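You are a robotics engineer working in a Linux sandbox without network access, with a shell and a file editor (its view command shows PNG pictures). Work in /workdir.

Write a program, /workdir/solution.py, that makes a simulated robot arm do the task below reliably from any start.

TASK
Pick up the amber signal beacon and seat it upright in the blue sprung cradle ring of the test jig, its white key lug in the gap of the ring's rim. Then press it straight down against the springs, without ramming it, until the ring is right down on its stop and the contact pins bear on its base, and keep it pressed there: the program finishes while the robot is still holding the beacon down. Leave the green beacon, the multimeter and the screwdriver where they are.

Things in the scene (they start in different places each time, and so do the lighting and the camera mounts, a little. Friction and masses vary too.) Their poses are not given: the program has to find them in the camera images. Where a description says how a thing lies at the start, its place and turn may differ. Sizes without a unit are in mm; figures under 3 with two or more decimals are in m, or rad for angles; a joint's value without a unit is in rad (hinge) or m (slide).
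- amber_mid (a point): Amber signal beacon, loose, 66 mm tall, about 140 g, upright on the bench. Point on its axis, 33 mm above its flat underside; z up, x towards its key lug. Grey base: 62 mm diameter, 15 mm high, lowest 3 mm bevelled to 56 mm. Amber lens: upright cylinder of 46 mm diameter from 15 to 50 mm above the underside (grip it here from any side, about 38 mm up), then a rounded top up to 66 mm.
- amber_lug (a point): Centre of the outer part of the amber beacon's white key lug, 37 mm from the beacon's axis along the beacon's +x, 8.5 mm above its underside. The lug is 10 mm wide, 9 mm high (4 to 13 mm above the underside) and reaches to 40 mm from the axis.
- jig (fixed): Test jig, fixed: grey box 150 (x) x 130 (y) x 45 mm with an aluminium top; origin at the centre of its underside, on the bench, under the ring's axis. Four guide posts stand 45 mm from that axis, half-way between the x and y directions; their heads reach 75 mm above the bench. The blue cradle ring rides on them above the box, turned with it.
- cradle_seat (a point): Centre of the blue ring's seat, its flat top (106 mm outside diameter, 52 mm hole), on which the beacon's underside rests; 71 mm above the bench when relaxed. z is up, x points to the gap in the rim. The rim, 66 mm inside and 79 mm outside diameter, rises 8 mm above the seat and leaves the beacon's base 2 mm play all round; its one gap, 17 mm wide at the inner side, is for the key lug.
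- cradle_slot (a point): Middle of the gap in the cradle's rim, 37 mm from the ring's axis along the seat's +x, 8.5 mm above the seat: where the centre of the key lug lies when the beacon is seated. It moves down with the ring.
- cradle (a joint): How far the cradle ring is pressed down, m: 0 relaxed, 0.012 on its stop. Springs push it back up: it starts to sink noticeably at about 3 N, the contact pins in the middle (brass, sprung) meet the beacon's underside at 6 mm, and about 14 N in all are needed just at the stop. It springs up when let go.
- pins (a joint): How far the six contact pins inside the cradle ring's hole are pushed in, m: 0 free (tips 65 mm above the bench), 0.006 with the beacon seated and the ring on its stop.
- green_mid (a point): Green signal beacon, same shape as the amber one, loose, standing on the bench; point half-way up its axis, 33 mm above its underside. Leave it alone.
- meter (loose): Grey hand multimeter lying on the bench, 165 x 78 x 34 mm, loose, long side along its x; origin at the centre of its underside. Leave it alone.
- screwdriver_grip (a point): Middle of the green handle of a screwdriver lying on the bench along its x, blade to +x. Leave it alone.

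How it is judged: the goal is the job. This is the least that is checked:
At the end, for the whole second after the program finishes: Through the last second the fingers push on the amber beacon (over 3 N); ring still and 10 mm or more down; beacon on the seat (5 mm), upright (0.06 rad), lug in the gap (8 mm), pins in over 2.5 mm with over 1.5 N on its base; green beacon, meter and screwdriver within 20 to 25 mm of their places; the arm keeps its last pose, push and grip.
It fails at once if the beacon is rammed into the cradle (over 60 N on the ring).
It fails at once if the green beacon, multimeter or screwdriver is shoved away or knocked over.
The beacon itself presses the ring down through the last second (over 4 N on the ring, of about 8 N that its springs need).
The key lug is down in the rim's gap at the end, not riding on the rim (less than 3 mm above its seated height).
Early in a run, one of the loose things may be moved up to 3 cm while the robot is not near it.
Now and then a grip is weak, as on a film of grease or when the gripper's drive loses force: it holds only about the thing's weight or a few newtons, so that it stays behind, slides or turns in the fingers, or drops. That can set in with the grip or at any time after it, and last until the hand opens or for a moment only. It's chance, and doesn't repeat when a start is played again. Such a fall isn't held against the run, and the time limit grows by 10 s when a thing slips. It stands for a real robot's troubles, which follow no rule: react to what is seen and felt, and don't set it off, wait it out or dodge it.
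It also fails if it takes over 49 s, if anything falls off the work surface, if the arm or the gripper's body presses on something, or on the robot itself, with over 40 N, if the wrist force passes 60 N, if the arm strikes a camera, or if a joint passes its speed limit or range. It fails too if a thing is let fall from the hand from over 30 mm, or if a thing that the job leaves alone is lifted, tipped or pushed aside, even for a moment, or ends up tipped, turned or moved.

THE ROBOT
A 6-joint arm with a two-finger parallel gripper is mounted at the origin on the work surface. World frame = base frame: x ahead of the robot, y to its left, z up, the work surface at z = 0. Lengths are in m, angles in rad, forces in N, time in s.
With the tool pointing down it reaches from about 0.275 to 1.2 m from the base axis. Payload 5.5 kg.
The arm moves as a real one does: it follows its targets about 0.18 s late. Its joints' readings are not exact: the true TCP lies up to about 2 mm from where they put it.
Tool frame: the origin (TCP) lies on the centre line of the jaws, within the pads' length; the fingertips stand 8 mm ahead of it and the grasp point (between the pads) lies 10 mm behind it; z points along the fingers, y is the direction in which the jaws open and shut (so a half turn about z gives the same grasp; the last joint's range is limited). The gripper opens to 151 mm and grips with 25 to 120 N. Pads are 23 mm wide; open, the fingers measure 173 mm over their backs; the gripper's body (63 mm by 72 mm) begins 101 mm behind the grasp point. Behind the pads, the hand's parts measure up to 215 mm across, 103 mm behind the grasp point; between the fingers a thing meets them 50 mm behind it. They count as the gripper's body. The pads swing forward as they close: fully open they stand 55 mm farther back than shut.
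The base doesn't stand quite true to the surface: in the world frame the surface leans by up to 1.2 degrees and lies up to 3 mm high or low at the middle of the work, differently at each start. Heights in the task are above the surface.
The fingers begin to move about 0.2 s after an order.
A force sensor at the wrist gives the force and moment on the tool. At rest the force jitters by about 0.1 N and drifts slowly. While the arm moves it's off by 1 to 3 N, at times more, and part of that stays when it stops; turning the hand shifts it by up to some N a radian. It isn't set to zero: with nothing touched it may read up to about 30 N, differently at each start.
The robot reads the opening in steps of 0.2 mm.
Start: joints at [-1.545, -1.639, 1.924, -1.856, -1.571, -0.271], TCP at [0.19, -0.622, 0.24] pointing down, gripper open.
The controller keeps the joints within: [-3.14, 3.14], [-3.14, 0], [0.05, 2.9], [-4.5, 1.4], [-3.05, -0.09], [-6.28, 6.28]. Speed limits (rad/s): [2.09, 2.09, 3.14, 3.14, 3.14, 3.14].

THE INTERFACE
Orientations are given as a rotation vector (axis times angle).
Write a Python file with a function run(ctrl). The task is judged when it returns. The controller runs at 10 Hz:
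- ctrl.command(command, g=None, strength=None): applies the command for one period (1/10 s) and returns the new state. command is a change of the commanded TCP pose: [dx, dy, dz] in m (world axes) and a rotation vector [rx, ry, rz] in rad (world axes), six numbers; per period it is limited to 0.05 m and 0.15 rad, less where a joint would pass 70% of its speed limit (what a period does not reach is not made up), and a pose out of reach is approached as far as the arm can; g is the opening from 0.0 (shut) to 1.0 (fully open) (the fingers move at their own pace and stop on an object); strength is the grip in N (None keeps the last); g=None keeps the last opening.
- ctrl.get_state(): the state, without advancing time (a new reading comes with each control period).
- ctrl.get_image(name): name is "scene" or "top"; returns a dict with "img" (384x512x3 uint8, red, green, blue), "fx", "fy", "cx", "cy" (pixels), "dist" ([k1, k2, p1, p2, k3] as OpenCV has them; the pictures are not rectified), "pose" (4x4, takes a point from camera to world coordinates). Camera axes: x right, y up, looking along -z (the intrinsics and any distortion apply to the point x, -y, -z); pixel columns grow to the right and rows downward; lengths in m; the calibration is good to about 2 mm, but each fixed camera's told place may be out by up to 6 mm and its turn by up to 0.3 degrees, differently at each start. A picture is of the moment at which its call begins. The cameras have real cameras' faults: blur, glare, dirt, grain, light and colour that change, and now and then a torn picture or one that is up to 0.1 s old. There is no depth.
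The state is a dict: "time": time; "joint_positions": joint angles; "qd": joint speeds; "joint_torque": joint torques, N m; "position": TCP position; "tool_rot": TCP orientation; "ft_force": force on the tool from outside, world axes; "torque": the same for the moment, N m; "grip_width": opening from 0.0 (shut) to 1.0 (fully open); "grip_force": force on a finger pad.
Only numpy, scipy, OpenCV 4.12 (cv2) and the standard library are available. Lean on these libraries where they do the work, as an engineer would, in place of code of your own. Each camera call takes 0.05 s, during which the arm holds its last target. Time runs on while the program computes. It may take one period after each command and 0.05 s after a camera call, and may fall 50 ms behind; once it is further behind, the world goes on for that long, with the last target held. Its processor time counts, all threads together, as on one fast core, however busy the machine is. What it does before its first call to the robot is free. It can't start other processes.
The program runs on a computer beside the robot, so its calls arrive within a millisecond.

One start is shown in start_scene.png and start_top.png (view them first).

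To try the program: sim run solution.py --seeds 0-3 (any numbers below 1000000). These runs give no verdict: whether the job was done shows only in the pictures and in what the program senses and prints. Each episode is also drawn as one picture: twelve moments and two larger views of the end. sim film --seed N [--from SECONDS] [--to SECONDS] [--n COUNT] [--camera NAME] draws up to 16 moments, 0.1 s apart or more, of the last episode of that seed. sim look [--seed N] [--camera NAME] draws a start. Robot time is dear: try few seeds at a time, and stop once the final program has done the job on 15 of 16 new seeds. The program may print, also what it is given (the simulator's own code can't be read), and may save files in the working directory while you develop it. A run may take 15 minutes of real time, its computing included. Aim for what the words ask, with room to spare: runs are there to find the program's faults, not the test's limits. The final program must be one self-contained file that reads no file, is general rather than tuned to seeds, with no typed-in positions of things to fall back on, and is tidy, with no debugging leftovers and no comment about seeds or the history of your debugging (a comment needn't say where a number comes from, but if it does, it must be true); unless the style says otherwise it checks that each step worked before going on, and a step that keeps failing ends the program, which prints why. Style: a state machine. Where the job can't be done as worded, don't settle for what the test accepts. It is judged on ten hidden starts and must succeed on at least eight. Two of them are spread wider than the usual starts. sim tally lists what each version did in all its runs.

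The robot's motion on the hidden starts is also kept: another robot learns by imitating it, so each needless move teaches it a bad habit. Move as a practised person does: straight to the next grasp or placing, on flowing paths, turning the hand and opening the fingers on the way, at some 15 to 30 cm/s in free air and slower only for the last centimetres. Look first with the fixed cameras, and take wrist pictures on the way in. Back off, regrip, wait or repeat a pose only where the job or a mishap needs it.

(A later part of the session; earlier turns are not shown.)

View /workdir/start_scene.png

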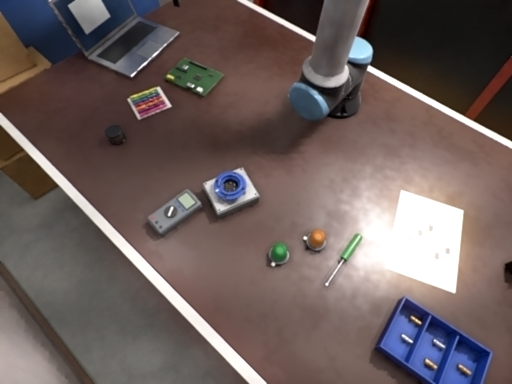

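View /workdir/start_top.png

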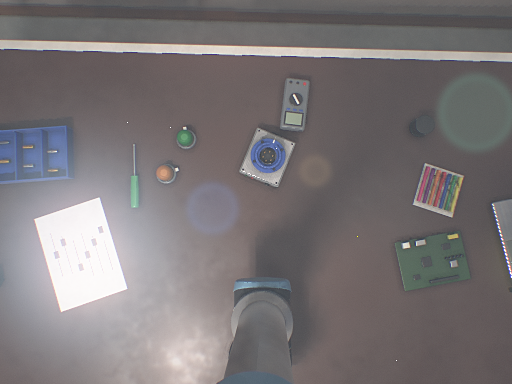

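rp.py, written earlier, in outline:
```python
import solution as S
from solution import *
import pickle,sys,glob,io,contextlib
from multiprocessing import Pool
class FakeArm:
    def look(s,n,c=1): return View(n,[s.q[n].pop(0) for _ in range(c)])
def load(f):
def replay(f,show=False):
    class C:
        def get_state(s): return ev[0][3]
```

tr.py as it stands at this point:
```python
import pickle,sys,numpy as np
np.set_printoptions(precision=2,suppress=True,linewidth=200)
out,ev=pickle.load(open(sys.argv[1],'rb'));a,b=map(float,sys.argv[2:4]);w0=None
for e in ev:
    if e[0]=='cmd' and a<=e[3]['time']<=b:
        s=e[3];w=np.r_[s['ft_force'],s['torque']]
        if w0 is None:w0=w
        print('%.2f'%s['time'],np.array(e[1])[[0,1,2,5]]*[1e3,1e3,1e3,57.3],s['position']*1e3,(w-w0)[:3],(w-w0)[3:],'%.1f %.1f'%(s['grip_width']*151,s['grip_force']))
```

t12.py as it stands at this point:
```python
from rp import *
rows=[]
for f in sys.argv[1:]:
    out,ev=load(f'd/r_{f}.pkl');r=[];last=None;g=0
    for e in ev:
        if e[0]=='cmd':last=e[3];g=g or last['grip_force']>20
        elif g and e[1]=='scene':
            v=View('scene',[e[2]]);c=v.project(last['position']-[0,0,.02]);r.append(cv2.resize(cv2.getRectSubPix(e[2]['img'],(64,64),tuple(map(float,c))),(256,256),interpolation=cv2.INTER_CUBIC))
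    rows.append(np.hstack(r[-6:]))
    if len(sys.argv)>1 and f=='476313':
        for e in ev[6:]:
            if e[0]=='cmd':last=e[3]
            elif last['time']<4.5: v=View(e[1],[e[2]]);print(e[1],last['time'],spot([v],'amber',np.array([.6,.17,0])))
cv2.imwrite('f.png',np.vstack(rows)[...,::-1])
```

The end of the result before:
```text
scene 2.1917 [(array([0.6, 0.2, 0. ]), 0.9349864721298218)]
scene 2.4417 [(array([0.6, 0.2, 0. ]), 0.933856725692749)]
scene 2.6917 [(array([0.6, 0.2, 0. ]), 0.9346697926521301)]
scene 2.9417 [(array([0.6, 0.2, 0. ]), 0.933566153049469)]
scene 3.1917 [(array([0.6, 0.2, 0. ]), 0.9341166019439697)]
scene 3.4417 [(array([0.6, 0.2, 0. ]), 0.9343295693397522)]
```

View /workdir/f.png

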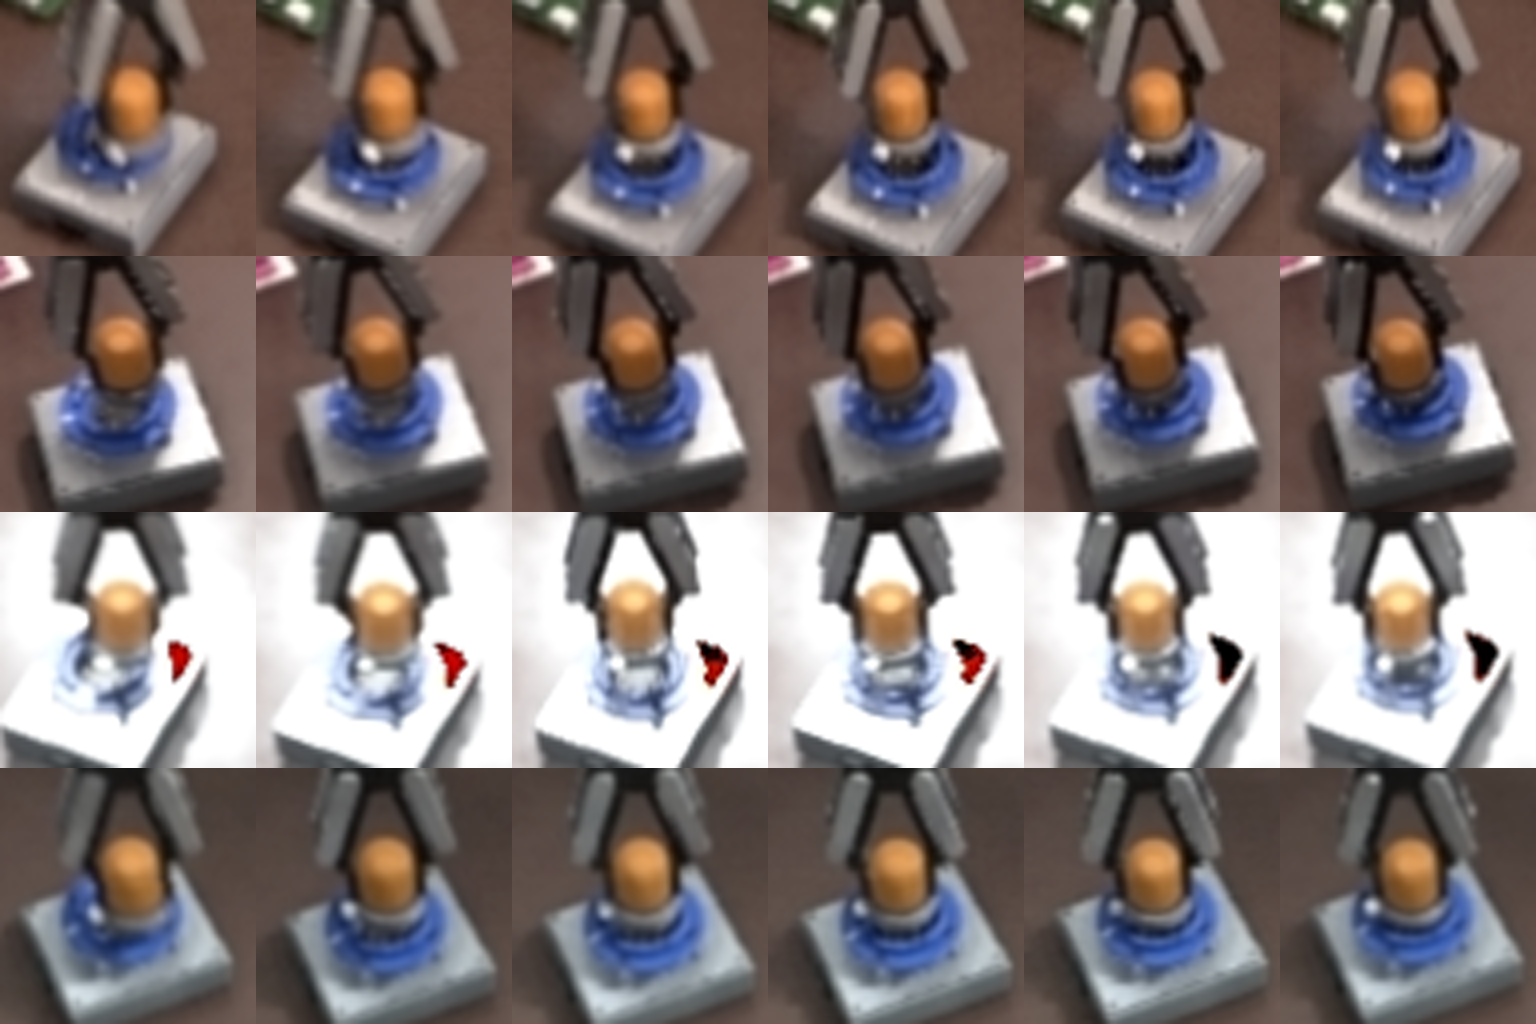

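```bash
cd /workdir; cat > t13.py <<'E'
from rp import *
import traceback
o=Estimate._sight
def sg(self,view,rows,offset,seen,height,error):
    r=o(self,view,rows,offset,seen,height,error)
    if V: print('  ',view.name,seen*1e3,'%.1f'%r)
    return r
Estimate._sight=sg
for f in sys.argv[1:]:
    V=f==sys.argv[1]
    job,err=replay(f'd/r_{f}.pkl','job');V=0
    E,_=job.current();h=job.sightings[-1][1]
    R=E._standing('ring',E.place('ring'))-E._rows(hold=turn(h[3]));b=bearing(job.views['scene'].eye-E.place('ring'));R=turn(-b)@R
    print(f,err,'sd',np.sqrt(np.diag(R@E.cov@R.T))*1e3,'hold',E.hold*1e3,'bench',E.x[12:15]*1e3,'dist',np.linalg.norm(E.place('ring')-E.place('amber'))*1e3//1,np.array(job.dbg))
    if f==sys.argv[1]:print(E.x[:12]*1e3,E.place('ring')*1e3,E.place('amber')*1e3,np.degrees(job.gap_yaw))
E
OMP_NUM_THREADS=1 python3 t13.py 449595 422605 438204 433030 477208 408052 463110 419967 | uniq; sed -i 's/precision=1/precision=3/' rp.py; python3 t12.py 476313; sed -i 's/precision=3/precision=1/' rp.py; sim film --seed 10 --from 3.0 --to 4.5 --n 16
```

```text
   top [ 454.8 -201.8    0. ] 0.0
   scene [ 447.9 -198.2    0. ] 1.2
   top [554.8 238.4   0. ] 0.0
   scene [548.  241.9   0. ] 0.2
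   top [592.8 151.2   0. ] 0.0
   scene [586.5 155.3   0. ] 0.6
   scene [ 466.6 -130.7  111.5] 0.5
   scene [ 458.7 -158.2  110.9] 0.5
   scene [ 451.9 -182.5  109.1] 0.7
   scene [ 446.6 -199.   101.5] 0.6
   scene [ 444.4 -204.8   96.5] 0.6
   scene [ 443.9 -206.1   92.6] 0.6
   scene [ 443.5 -206.7   89.1] 0.5
449595 [  9.4   3.6 -21.   -9.    3.6] sd [2.4 1.  2.4] hold [  1.6  -0.  -26.6] bench [ 0.  -2.1 -1.3] dist 462.0 [  0.5 121.3   4. ]
[ 2.5 -0.6  0.  -0.3 -1.5 -0.2 -1.4  1.8  0.   0.9  0.8 -0.5] [ 450.6 -200.8    0.4] [568.7 246.6  -0.4] 16.27828982655899
422605 [ 0.   0.3 -2.1 -2.5  0.2] sd [1.5 1.  1.9] hold [ -5.9   0.1 -27.4] bench [ 0.6 19.7  9. ] dist 320.0 [  2.2 132.3   6. ]
438204 [ 0.3  1.6 -2.9 -1.1  1. ] sd [2.1 1.  2.2] hold [ -2.6   0.  -25.4] bench [ 0.1  1.3 -4. ] dist 416.0 [ 1.3 29.5 -5. ]
433030 [ 0.6  0.4 -3.4 -6.9 -0.3] sd [1.8 1.  2. ] hold [  0.5  -0.  -26.5] bench [-0.4 -3.2 14.2] dist 340.0 [  0.6 119.5   0. ]
477208 [ 2.  -0.1  0.7  0.9  0.1] sd [1.9 1.  1.9] hold [  0.2   0.  -25. ] bench [-0.1 -6.9 -5. ] dist 312.0 [ 0.5 36.5 -1. ]
408052 [ 1.   1.7 -0.5 -2.   1.5] sd [1.6 1.  2. ] hold [  2.5   0.  -25.1] bench [ 0.  12.  12.4] dist 407.0 [ 0.9 96.9  1. ]
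463110 [-2.4 -0.8  0.8  3.3 -0.7] sd [1.4 1.  1.6] hold [ -2.4  -0.1 -26.9] bench [ -0.6  -5.9 -14.2] dist 248.0 [ 1.8 37.1 -4. ]
419967 [ 0.6 -2.2 -2.   1.8 -2.4] sd [2.  1.  2.2] hold [  3.8  -0.  -25. ] bench [ 0.   4.2 -9.8] dist 422.0 [ 1.2 43.3 -7. ]
scene 2.1917 [(array([0.6  , 0.178, 0.   ]), 0.9349864721298218)]
scene 2.4417 [(array([0.6  , 0.178, 0.   ]), 0.933856725692749)]
scene 2.6917 [(array([0.6  , 0.178, 0.   ]), 0.9346697926521301)]
scene 2.9417 [(array([0.6  , 0.178, 0.   ]), 0.933566153049469)]
scene 3.1917 [(array([0.6  , 0.178, 0.   ]), 0.9341166019439697)]
scene 3.4417 [(array([0.6  , 0.178, 0.   ]), 0.9343295693397522)]
picture: /workdir/pics/part_3_10.png
```

View /workdir/pics/part_3_10.png

```bash
cd /workdir; python3 tr.py d/r_419967.pkl 14.2 31 | cut -c1-130; python3 - <<'E'
import pickle,numpy as np
for f in '419967 449595 433030'.split():
    out,ev=pickle.load(open(f'd/r_{f}.pkl','rb'))
    C=[e for e in ev[:out['n']] if e[0]=='cmd'];print(f,out['aim'],out['probe'])
    print('sum',np.sum([e[1][:3] for e in C],0)+ev[0][3]['position']-C[-1][3]['position'])
E
```

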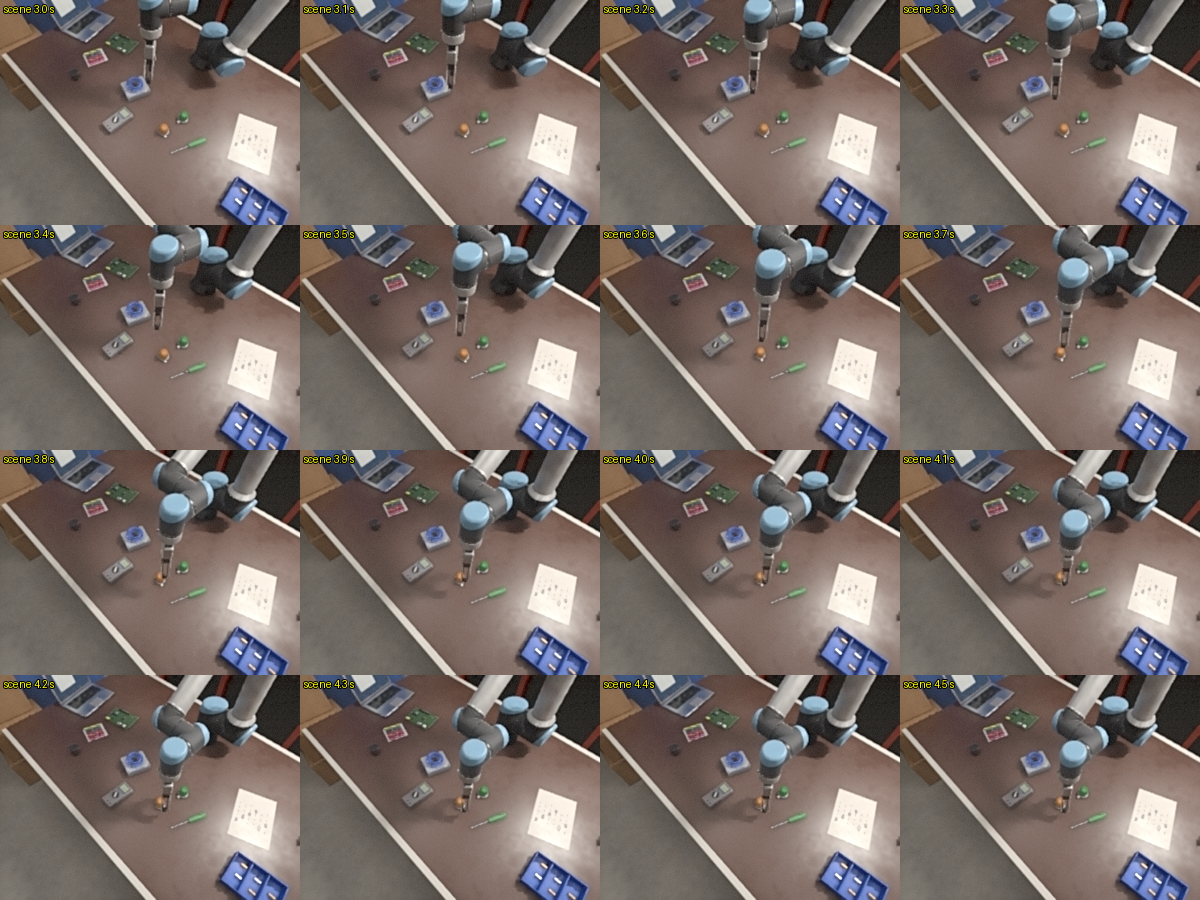

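```text
14.24 [ 0.   0.  -2.5  0. ] [ 551.13 -221.72  106.79] [0. 0. 0.] [0. 0. 0.] 43.7 61.9
14.34 [ 0.   0.  -2.5  0. ] [ 551.1  -221.73  105.57] [-0.31  0.21 -0.45] [ 0.   -0.   -0.01] 43.7 61.9
14.44 [ 0.   0.  -2.5  0. ] [ 551.3  -221.91  103.73] [ 1.13 -1.08  2.5 ] [-0.32 -0.5   0.01] 43.7 62.2
14.54 [ 0.04 -0.03 -2.2   0.  ] [ 551.5  -222.03  101.62] [ 1.74 -1.86  3.32] [-0.41 -0.62  0.01] 43.7 62.3
14.64 [ 0.07 -0.06 -2.2   0.  ] [ 551.61 -222.1    99.43] [ 2.25 -1.36  4.55] [-0.51 -0.77  0.01] 43.7 62.4
14.74 [ 0.08 -0.04 -1.56  0.  ] [ 551.78 -222.24   97.38] [ 2.28 -1.42  5.14] [-0.62 -0.92  0.01] 43.7 62.5
14.84 [ 0.08 -0.05 -0.78  0.  ] [ 551.96 -222.36   95.68] [ 2.83 -1.38  6.15] [-0.69 -1.05  0.01] 43.7 62.5
14.94 [ 0.11 -0.05 -0.4   0.  ] [ 552.12 -222.45   94.47] [ 2.9  -1.99  6.77] [-0.72 -1.07  0.01] 43.7 62.6
15.04 [ 0.11 -0.07 -0.4   0.  ] [ 552.26 -222.56   93.73] [ 2.84 -2.42  6.53] [-0.74 -1.11  0.01] 43.7 62.6
15.14 [ 0.11 -0.08 -0.4   0.  ] [ 552.38 -222.67   93.23] [ 2.98 -2.25  7.02] [-0.72 -1.13  0.01] 43.7 62.6
15.24 [ 0.11 -0.08 -0.4   0.  ] [ 552.54 -222.73   92.81] [ 4.62 -1.76  6.67] [-0.74 -1.86  0.02] 43.7 62.6
15.34 [ 0.18 -0.06 -0.4   0.  ] [ 552.77 -222.86   92.48] [ 3.47 -1.86  6.62] [-0.84 -1.63  0.03] 43.7 62.6
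15.44 [ 0.13 -0.07 -0.4   0.  ] [ 552.8  -222.88   92.  ] [ 2.42 -1.78  6.87] [-0.71 -1.31  0.03] 43.7 62.6
15.54 [ 0.09 -0.06 -0.4   0.  ] [ 552.89 -222.93   91.57] [ 1.24 -1.05  7.85] [-0.53 -0.86  0.02] 43.7 62.7
15.64 [ 0.04 -0.03 -0.4   0.  ] [ 552.9  -222.93   91.12] [ 1.2  -1.03  8.46] [-0.42 -0.61  0.02] 43.7 62.7
15.74 [ 0.04 -0.03 -0.4   0.  ] [ 552.95 -222.98   90.74] [ 0.22 -0.76  9.05] [-0.29 -0.38  0.01] 43.7 62.7
15.84 [ 0.01 -0.01 -0.4   0.  ] [ 552.99 -223.04   90.36] [-0.22 -0.37  9.78] [-0.2  -0.21  0.  ] 43.7 62.8
15.94 [ 0.   0.  -0.4  0. ] [ 553.   -223.     89.94] [-0.41 -0.21 10.12] [-0.1  -0.08  0.01] 43.7 62.8
16.04 [ 0.   0.  -0.4  0. ] [ 553.01 -223.02   89.57] [-0.86  0.18 10.43] [-0.06  0.03  0.01] 43.7 62.9
16.14 [-0.   0.  -0.4  0. ] [ 553.02 -223.06   89.17] [-0.99 -0.15 11.03] [-0.01  0.11  0.01] 43.7 62.9
16.24 [-0.01 -0.   -0.4   0.  ] [ 553.08 -223.07   88.88] [-2.31  0.66 14.14] [ 0.23  0.58 -0.  ] 43.7 63.4
16.34 [-0.06  0.02 -0.4   0.  ] [ 553.11 -223.15   88.58] [-3.12  1.19 16.44] [ 0.43  0.9  -0.  ] 43.7 63.6
16.44 [-0.1   0.04 -0.4   0.  ] [ 553.11 -223.27   88.26] [-0.51 -3.61 10.77] [-1.35 -0.   -0.2 ] 43.7 63.0
16.54 [-0.01 -0.12 -0.4   0.  ] [ 553.06 -223.56   87.87] [-1.19 -5.42 11.13] [-1.98  0.17 -0.24] 43.7 63.1
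16.64 [-0.03 -0.2  -0.4   0.  ] [ 553.01 -223.7    87.46] [-1.08 -4.59 11.61] [-1.85  0.2  -0.24] 43.7 63.1
16.74 [-0.03 -0.16 -0.4   0.  ] [ 553.03 -223.81   87.12] [-1.16 -4.01 12.16] [-1.54  0.22 -0.24] 43.7 63.2
16.84 [-0.03 -0.14 -0.4   0.  ] [ 553.01 -223.85   86.69] [-1.26 -3.22 12.71] [-1.24  0.22 -0.22] 43.7 63.2
16.94 [-0.03 -0.11 -0.4   0.  ] [ 552.99 -223.95   86.32] [-0.96 -2.43 13.19] [-0.92  0.22 -0.19] 43.7 63.3
17.04 [0. 0. 2. 0.] [ 552.95 -224.01   86.04] [-0.77 -1.97 12.83] [-0.73  0.02 -0.18] 43.7 63.3
17.14 [0. 0. 2. 0.] [ 552.92 -223.98   86.8 ] [-0.58 -2.1  12.09] [-0.7  -0.01 -0.16] 43.7 63.2
17.24 [0. 0. 2. 0.] [ 552.89 -223.97   88.28] [ 0.27 -2.25 10.45] [-0.87 -0.31 -0.15] 43.7 63.0
17.34 [0. 0. 2. 0.] [ 552.85 -223.95   90.03] [ 0.86 -3.08  7.8 ] [-1.09 -0.62 -0.14] 43.7 62.8
17.44 [0. 0. 2. 0.] [ 552.79 -223.91   91.89] [ 1.86 -3.71  5.29] [-1.35 -0.89 -0.14] 43.7 62.5
17.54 [0. 0. 2. 0.] [ 552.73 -223.88   93.72] [ 2.85 -4.2   3.59] [-1.51 -1.17 -0.12] 43.7 62.4
17.64 [0. 0. 2. 0.] [ 552.7  -223.88   95.67] [ 3.54 -4.32  2.95] [-1.57 -1.29 -0.12] 43.7 62.3
17.74 [0. 0. 0. 0.] [ 552.69 -223.85   97.49] [ 3.17 -4.33  2.37] [-1.56 -1.32 -0.12] 43.7 62.2
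17.84 [0. 0. 0. 0.] [ 552.63 -223.73   98.32] [ 5.47 -5.1  -3.62] [-1.92 -2.3  -0.07] 43.7 62.1
17.94 [0. 0. 0. 0.] [ 552.12 -223.26   98.29] [-0.4  -0.18  0.9 ] [ 0.02  0.05 -0.01] 57.9 0.0
18.04 [0. 0. 0. 0.] [ 552.04 -223.18   98.35] [ 0.02 -0.34  0.53] [ 0. -0. -0.] 62.1 0.0
18.14 [0. 0. 0. 0.] [ 552.01 -223.16   98.42] [-0.03 -0.17  0.81] [ 0.    0.01 -0.01] 62.1 0.0
18.24 [0.   0.   0.76 0.  ] [ 552.02 -223.13   98.45] [ 0.17 -0.44  0.37] [0.   0.01 0.  ] 62.1 0.0
18.34 [0. 0. 0. 0.] [ 552.02 -223.17   98.81] [-0.   -0.55  0.57] [0.   0.01 0.  ] 62.1 0.0
18.44 [0. 0. 0. 0.] [ 552.02 -223.14   99.03] [-0.08 -0.32  0.45] [ 0.01  0.02 -0.01] 62.1 0.0
18.54 [0. 0. 0. 0.] [ 552.01 -223.16   99.16] [ 1.94 -1.14  2.27] [-0.35 -1.1   0.04] 47.7 1.7
18.64 [0. 0. 0. 0.] [ 552.43 -223.31   99.49] [2.41 0.16 2.42] [ 0.11 -0.98 -0.  ] 43.5 62.4
18.74 [0. 0. 0. 0.] [ 552.42 -223.3    99.49] [2.45 0.18 2.23] [ 0.1  -0.97 -0.01] 43.5 62.4
18.84 [ 0.09  0.01 -2.2   0.  ] [ 552.44 -223.28   99.34] [2.07 0.37 2.96] [ 0.2  -0.79 -0.01] 43.5 62.4
18.94 [ 0.07  0.01 -2.2   0.  ] [ 552.48 -223.25   98.26] [1.57 0.43 3.61] [ 0.26 -0.63 -0.02] 43.5 62.4
19.04 [ 0.05  0.01 -2.2   0.  ] [ 552.53 -223.24   96.5 ] [1.06 0.9  4.27] [ 0.36 -0.46 -0.02] 43.5 62.6
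19.14 [ 0.04  0.02 -2.2   0.  ] [ 552.57 -223.23   94.44] [0.69 1.21 5.26] [ 0.47 -0.22 -0.03] 43.5 62.7
19.24 [ 0.03  0.03 -1.35  0.  ] [ 552.63 -223.28   92.47] [-0.38  1.57  8.58] [ 0.72  0.34 -0.05] 43.5 63.0
19.34 [-0.    0.04 -0.6   0.  ] [ 552.68 -223.27   90.83] [-1.23  1.99 10.5 ] [ 0.86  0.75 -0.05] 43.5 63.2
19.44 [-0.03  0.06 -0.4   0.  ] [ 552.69 -223.27   89.77] [-1.91  2.46 11.66] [ 0.94  1.05 -0.06] 43.5 63.4
19.54 [-0.06  0.08 -0.4   0.  ] [ 552.74 -223.33   89.2 ] [-2.45  2.16 12.81] [ 0.93  1.2  -0.07] 43.5 63.4
19.64 [-0.07  0.07 -0.4   0.  ] [ 552.73 -223.3    88.73] [-2.45  2.04 13.46] [ 0.85  1.24 -0.06] 43.5 63.5
19.74 [-0.07  0.07 -0.4   0.  ] [ 552.71 -223.29   88.35] [-2.24  1.66 13.86] [ 0.78  1.22 -0.05] 43.5 63.5
19.84 [-0.06  0.05 -0.4   0.  ] [ 552.74 -223.27   88.07] [-4.51  3.22 20.64] [ 1.44  2.2  -0.08] 43.5 64.2
19.94 [-0.04  0.03 -0.01  0.  ] [ 552.76 -223.29   87.98] [-5.5   4.09 25.44] [ 1.81  2.83 -0.09] 43.5 64.7
20.04 [-0.05  0.04  0.05  0.  ] [ 552.84 -223.36   87.99] [-6.26  4.23 26.98] [ 1.95  3.07 -0.09] 43.5 64.9
20.14 [-0.06  0.04  0.07  0.  ] [ 552.83 -223.37   87.99] [-5.76  4.19 26.87] [ 1.86  2.95 -0.08] 43.5 64.9
20.24 [-0.05  0.04  0.06  0.  ] [ 552.83 -223.33   88.  ] [-4.97  3.51 25.28] [ 1.61  2.6  -0.07] 43.5 64.8
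20.34 [-0.04  0.03  0.04  0.  ] [ 552.79 -223.32   88.05] [-4.1   3.06 23.61] [ 1.34  2.19 -0.07] 43.5 64.5
20.44 [-0.03  0.03  0.02  0.  ] [ 552.74 -223.33   88.07] [-3.46  2.3  22.19] [ 1.08  1.85 -0.06] 43.5 64.3
20.54 [-0.03  0.02  0.01  0.  ] [ 552.72 -223.3    88.05] [-2.75  2.08 21.05] [ 0.89  1.57 -0.05] 43.5 64.2
20.64 [-0.02  0.02 -0.01  0.  ] [ 552.73 -223.31   88.09] [-2.48  1.62 20.59] [ 0.77  1.39 -0.04] 43.5 64.2
20.74 [-0.09  0.12  2.65  0.  ] [ 552.68 -223.28   88.24] [-0.06 -0.08 14.28] [ 0.06  0.33 -0.01] 43.5 63.5
20.84 [-0.09  0.12  2.65  0.  ] [ 552.57 -223.17   89.34] [ 1.17 -1.26 12.2 ] [-0.43 -0.36  0.  ] 43.5 63.3
20.94 [-0.09  0.12  2.65  0.  ] [ 552.49 -223.08   91.41] [ 1.49 -1.87  9.3 ] [-0.68 -0.71  0.02] 43.5 63.1
21.04 [-0.09  0.12  2.65  0.  ] [ 552.38 -222.94   93.76] [ 3.36 -2.93  6.27] [-1.09 -1.38  0.05] 43.5 62.8
21.14 [-0.09  0.12  2.65  0.  ] [ 552.31 -222.86   96.28] [ 4.91 -3.54  4.2 ] [-1.45 -1.95  0.09] 43.5 62.5
21.24 [-0.09  0.12  2.65  0.  ] [ 552.29 -222.76   98.88] [ 5.6  -4.21  2.96] [-1.71 -2.33  0.1 ] 43.5 62.4
21.34 [0. 0. 0. 0.] [ 552.16 -222.53  101.22] [ 8.06 -4.87 -3.46] [-1.84 -3.52  0.  ] 43.5 62.1
21.44 [0. 0. 0. 0.] [ 552.11 -222.4   102.43] [ 8.23 -4.69 -3.19] [-1.77 -3.58  0.  ] 43.5 62.1
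21.54 [0. 0. 0. 0.] [ 552.14 -222.37  102.94] [ 8.9  -4.48 -3.67] [-1.79 -3.79  0.03] 43.5 62.2
21.64 [0.4 0.  0.  0. ] [ 552.13 -222.32  103.07] [ 8.25 -4.66 -3.49] [-1.72 -3.64  0.03] 43.5 62.2
21.74 [0.4 0.  0.  0. ] [ 552.21 -222.26  103.06] [ 6.87 -4.38 -2.89] [-1.7  -3.03  0.01] 43.5 62.3
21.84 [0.4 0.  0.  0. ] [ 552.35 -222.24  103.01] [ 4.53 -4.16 -1.32] [-1.6  -2.07 -0.  ] 43.5 62.5
21.94 [0.4 0.  0.  0. ] [ 552.54 -222.23  102.92] [ 2.16 -3.69  0.05] [-1.5  -1.06 -0.04] 43.5 62.6
22.04 [0.4 0.  0.  0. ] [ 552.72 -222.21  102.86] [ 0.12 -3.66  0.74] [-1.43 -0.19 -0.07] 43.5 62.7
22.14 [0.4 0.  0.  0. ] [ 552.9  -222.14  102.74] [-1.45 -3.68  0.4 ] [-1.44  0.48 -0.13] 43.5 62.7
22.24 [-1.14  0.    0.    0.  ] [ 553.02 -222.12  102.63] [-1.76 -3.92  0.18] [-1.52  0.7  -0.15] 43.5 62.7
22.34 [-1.14  0.    0.    0.  ] [ 552.73 -222.16  102.63] [ 0.94 -4.27 -1.2 ] [-1.7  -0.45 -0.13] 43.5 62.6
22.44 [0. 0. 0. 0.] [ 552.4  -222.22  102.85] [ 5.47 -4.65 -2.96] [-1.82 -2.28 -0.07] 43.5 62.4
22.54 [0. 0. 0. 0.] [ 552.21 -222.25  102.98] [ 7.35 -4.47 -3.38] [-1.77 -3.11 -0.04] 43.5 62.4
22.64 [0. 0. 0. 0.] [ 552.16 -222.26  103.06] [ 8.08 -4.36 -3.31] [-1.74 -3.39 -0.02] 43.5 62.4
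22.74 [-0.4  0.   0.   0. ] [ 552.13 -222.29  103.09] [ 8.38 -4.45 -3.6 ] [-1.75 -3.64 -0.02] 43.5 62.4
22.84 [1.41 0.   0.   0.  ] [ 552.09 -222.28  103.11] [ 8.44 -4.17 -3.48] [-1.68 -3.61 -0.02] 43.5 62.5
22.94 [1.41 0.   0.   0.  ] [ 552.42 -222.21  103.02] [ 3.48 -3.22 -0.03] [-1.29 -1.5  -0.06] 43.5 62.9
23.04 [0. 0. 0. 0.] [ 552.89 -222.16  102.8 ] [-1.41 -3.49  0.51] [-1.39  0.47 -0.14] 43.5 63.0
23.14 [0. 0. 0. 0.] [ 553.19 -222.1   102.61] [-2.67 -4.23  0.26] [-1.58  1.08 -0.17] 43.5 63.0
23.24 [0. 0. 0. 0.] [ 553.3  -222.08  102.52] [-3.05 -4.42  0.06] [-1.68  1.18 -0.18] 43.5 63.0
23.34 [-1.21  0.    0.    0.  ] [ 553.28 -222.14  102.51] [-2.38 -4.36 -0.29] [-1.72  0.96 -0.19] 43.5 63.0
23.44 [0. 0. 0. 0.] [ 552.99 -222.17  102.61] [-0.51 -4.44 -0.95] [-1.75  0.12 -0.14] 43.5 62.9
23.54 [0. 0. 0. 0.] [ 552.73 -222.2   102.67] [ 1.   -4.28 -1.45] [-1.73 -0.41 -0.13] 43.5 62.9
23.64 [0. 0. 0. 0.] [ 552.69 -222.17  102.72] [ 1.38 -4.51 -1.64] [-1.73 -0.65 -0.13] 43.5 62.8
23.74 [0.  0.4 0.  0. ] [ 552.67 -222.11  102.73] [ 1.83 -4.42 -2.08] [-1.82 -0.78 -0.12] 43.5 62.8
23.84 [ 0.   -1.17  0.    0.  ] [ 552.68 -222.07  102.73] [ 1.71 -4.59 -1.79] [-1.8  -0.81 -0.12] 43.5 62.8
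23.94 [ 0.   -1.17  0.    0.  ] [ 552.64 -222.43  102.71] [ 1.06 -2.16 -0.64] [-0.89 -0.56 -0.1 ] 43.5 62.9
24.04 [0. 0. 0. 0.] [ 552.57 -222.99  102.63] [ 0.9  -0.63 -0.39] [-0.14 -0.41 -0.03] 43.5 62.9
24.14 [0. 0. 0. 0.] [ 552.52 -223.36  102.55] [ 1.13 -0.04 -0.61] [ 0.08 -0.43 -0.01] 43.5 62.9
24.24 [0. 0. 0. 0.] [ 552.52 -223.49  102.55] [ 0.99  0.47 -0.47] [ 0.2  -0.44 -0.03] 43.5 62.9
24.34 [ 0.  -0.4  0.   0. ] [ 552.51 -223.57  102.51] [ 0.92  0.61 -0.57] [ 0.26 -0.46 -0.01] 43.5 62.9
24.44 [ 0.  -0.4  0.   0. ] [ 552.52 -223.74  102.51] [ 0.83  0.94 -0.37] [ 0.41 -0.53 -0.01] 43.5 62.9
24.54 [0.   1.19 0.   0.  ] [ 552.54 -223.97  102.47] [ 1.18  1.26 -0.52] [ 0.52 -0.6  -0.02] 43.5 62.9
24.64 [0.   1.19 0.   0.  ] [ 552.56 -223.57  102.49] [ 0.86 -0.22 -0.82] [ 0.02 -0.56  0.01] 43.5 62.9
24.74 [0. 0. 0. 0.] [ 552.57 -222.92  102.58] [ 0.87 -1.47 -0.85] [-0.53 -0.63 -0.  ] 43.5 62.9
24.84 [0. 0. 0. 0.] [ 552.61 -222.58  102.66] [ 1.12 -2.84 -1.12] [-1.01 -0.66 -0.03] 43.5 62.9
24.94 [0. 0. 0. 0.] [ 552.6  -222.51  102.66] [ 1.23 -3.24 -1.65] [-1.18 -0.67 -0.04] 43.5 62.8
25.04 [ 0.   -0.79  0.    0.  ] [ 552.61 -222.52  102.66] [ 1.62 -2.96 -1.4 ] [-1.1  -0.64 -0.04] 43.5 62.8
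25.14 [0. 0. 0. 0.] [ 552.59 -222.74  102.66] [ 0.96 -1.85 -0.51] [-0.58 -0.5  -0.05] 43.5 62.9
25.24 [0. 0. 0. 0.] [ 552.58 -222.83  102.61] [ 0.85 -1.52 -0.24] [-0.35 -0.48 -0.05] 43.5 62.9
25.34 [0. 0. 0. 0.] [ 552.57 -222.91  102.62] [ 0.81 -1.18 -0.57] [-0.28 -0.48 -0.04] 43.5 62.9
25.44 [0.   0.   0.   0.86] [ 552.57 -222.91  102.59] [ 0.58 -1.66 -0.69] [-0.32 -0.45 -0.04] 43.5 62.9
25.54 [0.   0.   0.   0.86] [ 552.52 -223.    102.58] [-0.17 -2.14 -0.1 ] [-0.65 -0.2  -0.07] 43.5 62.9
25.64 [ 0.    0.    0.   -2.33] [ 552.49 -223.09  102.6 ] [-0.03 -2.28 -0.3 ] [-0.88 -0.04 -0.09] 43.5 62.9
25.74 [ 0.    0.    0.   -2.33] [ 552.55 -223.04  102.61] [ 0.72 -1.02  0.11] [-0.42 -0.5   0.01] 43.5 62.9
25.84 [0. 0. 0. 0.] [ 552.65 -222.99  102.62] [ 2.01 -1.38 -0.45] [-0.43 -0.96  0.03] 43.5 62.9
25.94 [0. 0. 0. 0.] [ 552.73 -223.02  102.69] [ 2.63 -1.22 -0.34] [-0.48 -1.11  0.04] 43.5 62.9
26.04 [0. 0. 0. 0.] [ 552.78 -223.04  102.75] [ 2.69 -1.25 -0.58] [-0.49 -1.19  0.03] 43.5 62.9
26.14 [ 0.    0.    0.   -0.86] [ 552.77 -223.08  102.71] [ 2.57 -1.53 -0.18] [-0.52 -1.23  0.04] 43.5 62.9
26.24 [ 0.    0.    0.   -0.86] [ 552.82 -223.09  102.76] [ 2.87 -1.83 -0.43] [-0.55 -1.35  0.05] 43.5 62.9
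26.34 [ 0.    0.    0.   -0.86] [ 552.84 -223.11  102.81] [ 3.43 -1.95 -0.45] [-0.59 -1.53  0.05] 43.5 62.9
26.44 [0.   0.   0.   2.41] [ 552.89 -223.12  102.8 ] [ 3.58 -1.6  -0.81] [-0.59 -1.59  0.05] 43.5 62.9
26.54 [0.   0.   0.   2.41] [ 552.85 -222.99  102.77] [ 3.11 -0.01 -0.01] [ 0.19 -1.36 -0.02] 43.5 63.0
26.64 [0. 0. 0. 0.] [ 552.78 -222.91  102.71] [2.3  0.   0.16] [ 0.12 -1.1  -0.01] 43.5 62.9
26.74 [0. 0. 0. 0.] [ 552.67 -222.88  102.61] [ 2.23 -0.14 -0.35] [ 0.07 -0.91 -0.02] 43.5 62.9
26.84 [0. 0. 0. 0.] [ 552.64 -222.9   102.62] [ 1.9  -0.11 -0.52] [ 0.05 -0.84 -0.  ] 43.5 62.9
26.94 [ 0.    0.    0.   -1.13] [ 552.66 -222.92  102.65] [ 1.9  -0.39 -0.37] [-0.   -0.84  0.01] 43.5 62.9
27.04 [0. 0. 0. 0.] [ 552.66 -222.98  102.65] [ 2.01 -1.32 -0.77] [-0.42 -0.93  0.03] 43.5 62.9
27.14 [0. 0. 0. 0.] [ 552.65 -222.99  102.64] [ 2.03 -1.49 -0.54] [-0.45 -0.94  0.04] 43.5 62.9
27.24 [0. 0. 0. 0.] [ 552.69 -223.01  102.69] [ 2.13 -1.45 -0.69] [-0.45 -0.95  0.03] 43.5 62.9
419967 [ 0.55117242 -0.22177769  0.09908955 -1.93066319] {0: [np.float64(0.5529000579162998), np.float64(0.5521265871148212)], 1: [np.float64(-0.22211465618545362), np.float64(-0.22373914251148694)], 3: [np.float64(-1.9219963664602553), np.float64(-2.002712633816619)], 'centre': array([ 0.55251332, -0.2229269 ,  0.10259166, -1.9623545 ])}
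sum [-0.00105406  0.00087643 -0.00142053]
449595 [ 0.44984696 -0.20221026  0.09796826 -5.19337664] {0: [np.float64(0.4536721258882358), np.float64(0.4396754133490571)], 1: [np.float64(-0.20259543622201348), np.float64(-0.22082842871844288)], 3: [np.float64(-4.865752317932272), np.float64(-5.206472004464555)], 'centre': array([ 0.44667377, -0.21171193,  0.12157673, -5.03611216])}
sum [ 0.00276364  0.01026966 -0.00276557]
433030 [ 0.62605163 -0.20931679  0.09500309 -2.02474618] {0: [np.float64(0.6314422748374156), np.float64(0.6272494076156045)], 1: [np.float64(-0.2060401713992516), np.float64(-0.21003430405209664)], 3: [np.float64(-1.8707285816964572), np.float64(-2.099747458027128)], 'centre': array([ 0.62934584, -0.20803724,  0.10055783, -1.98523802])}
sum [-0.00109161  0.000687   -0.0014396 ]
```

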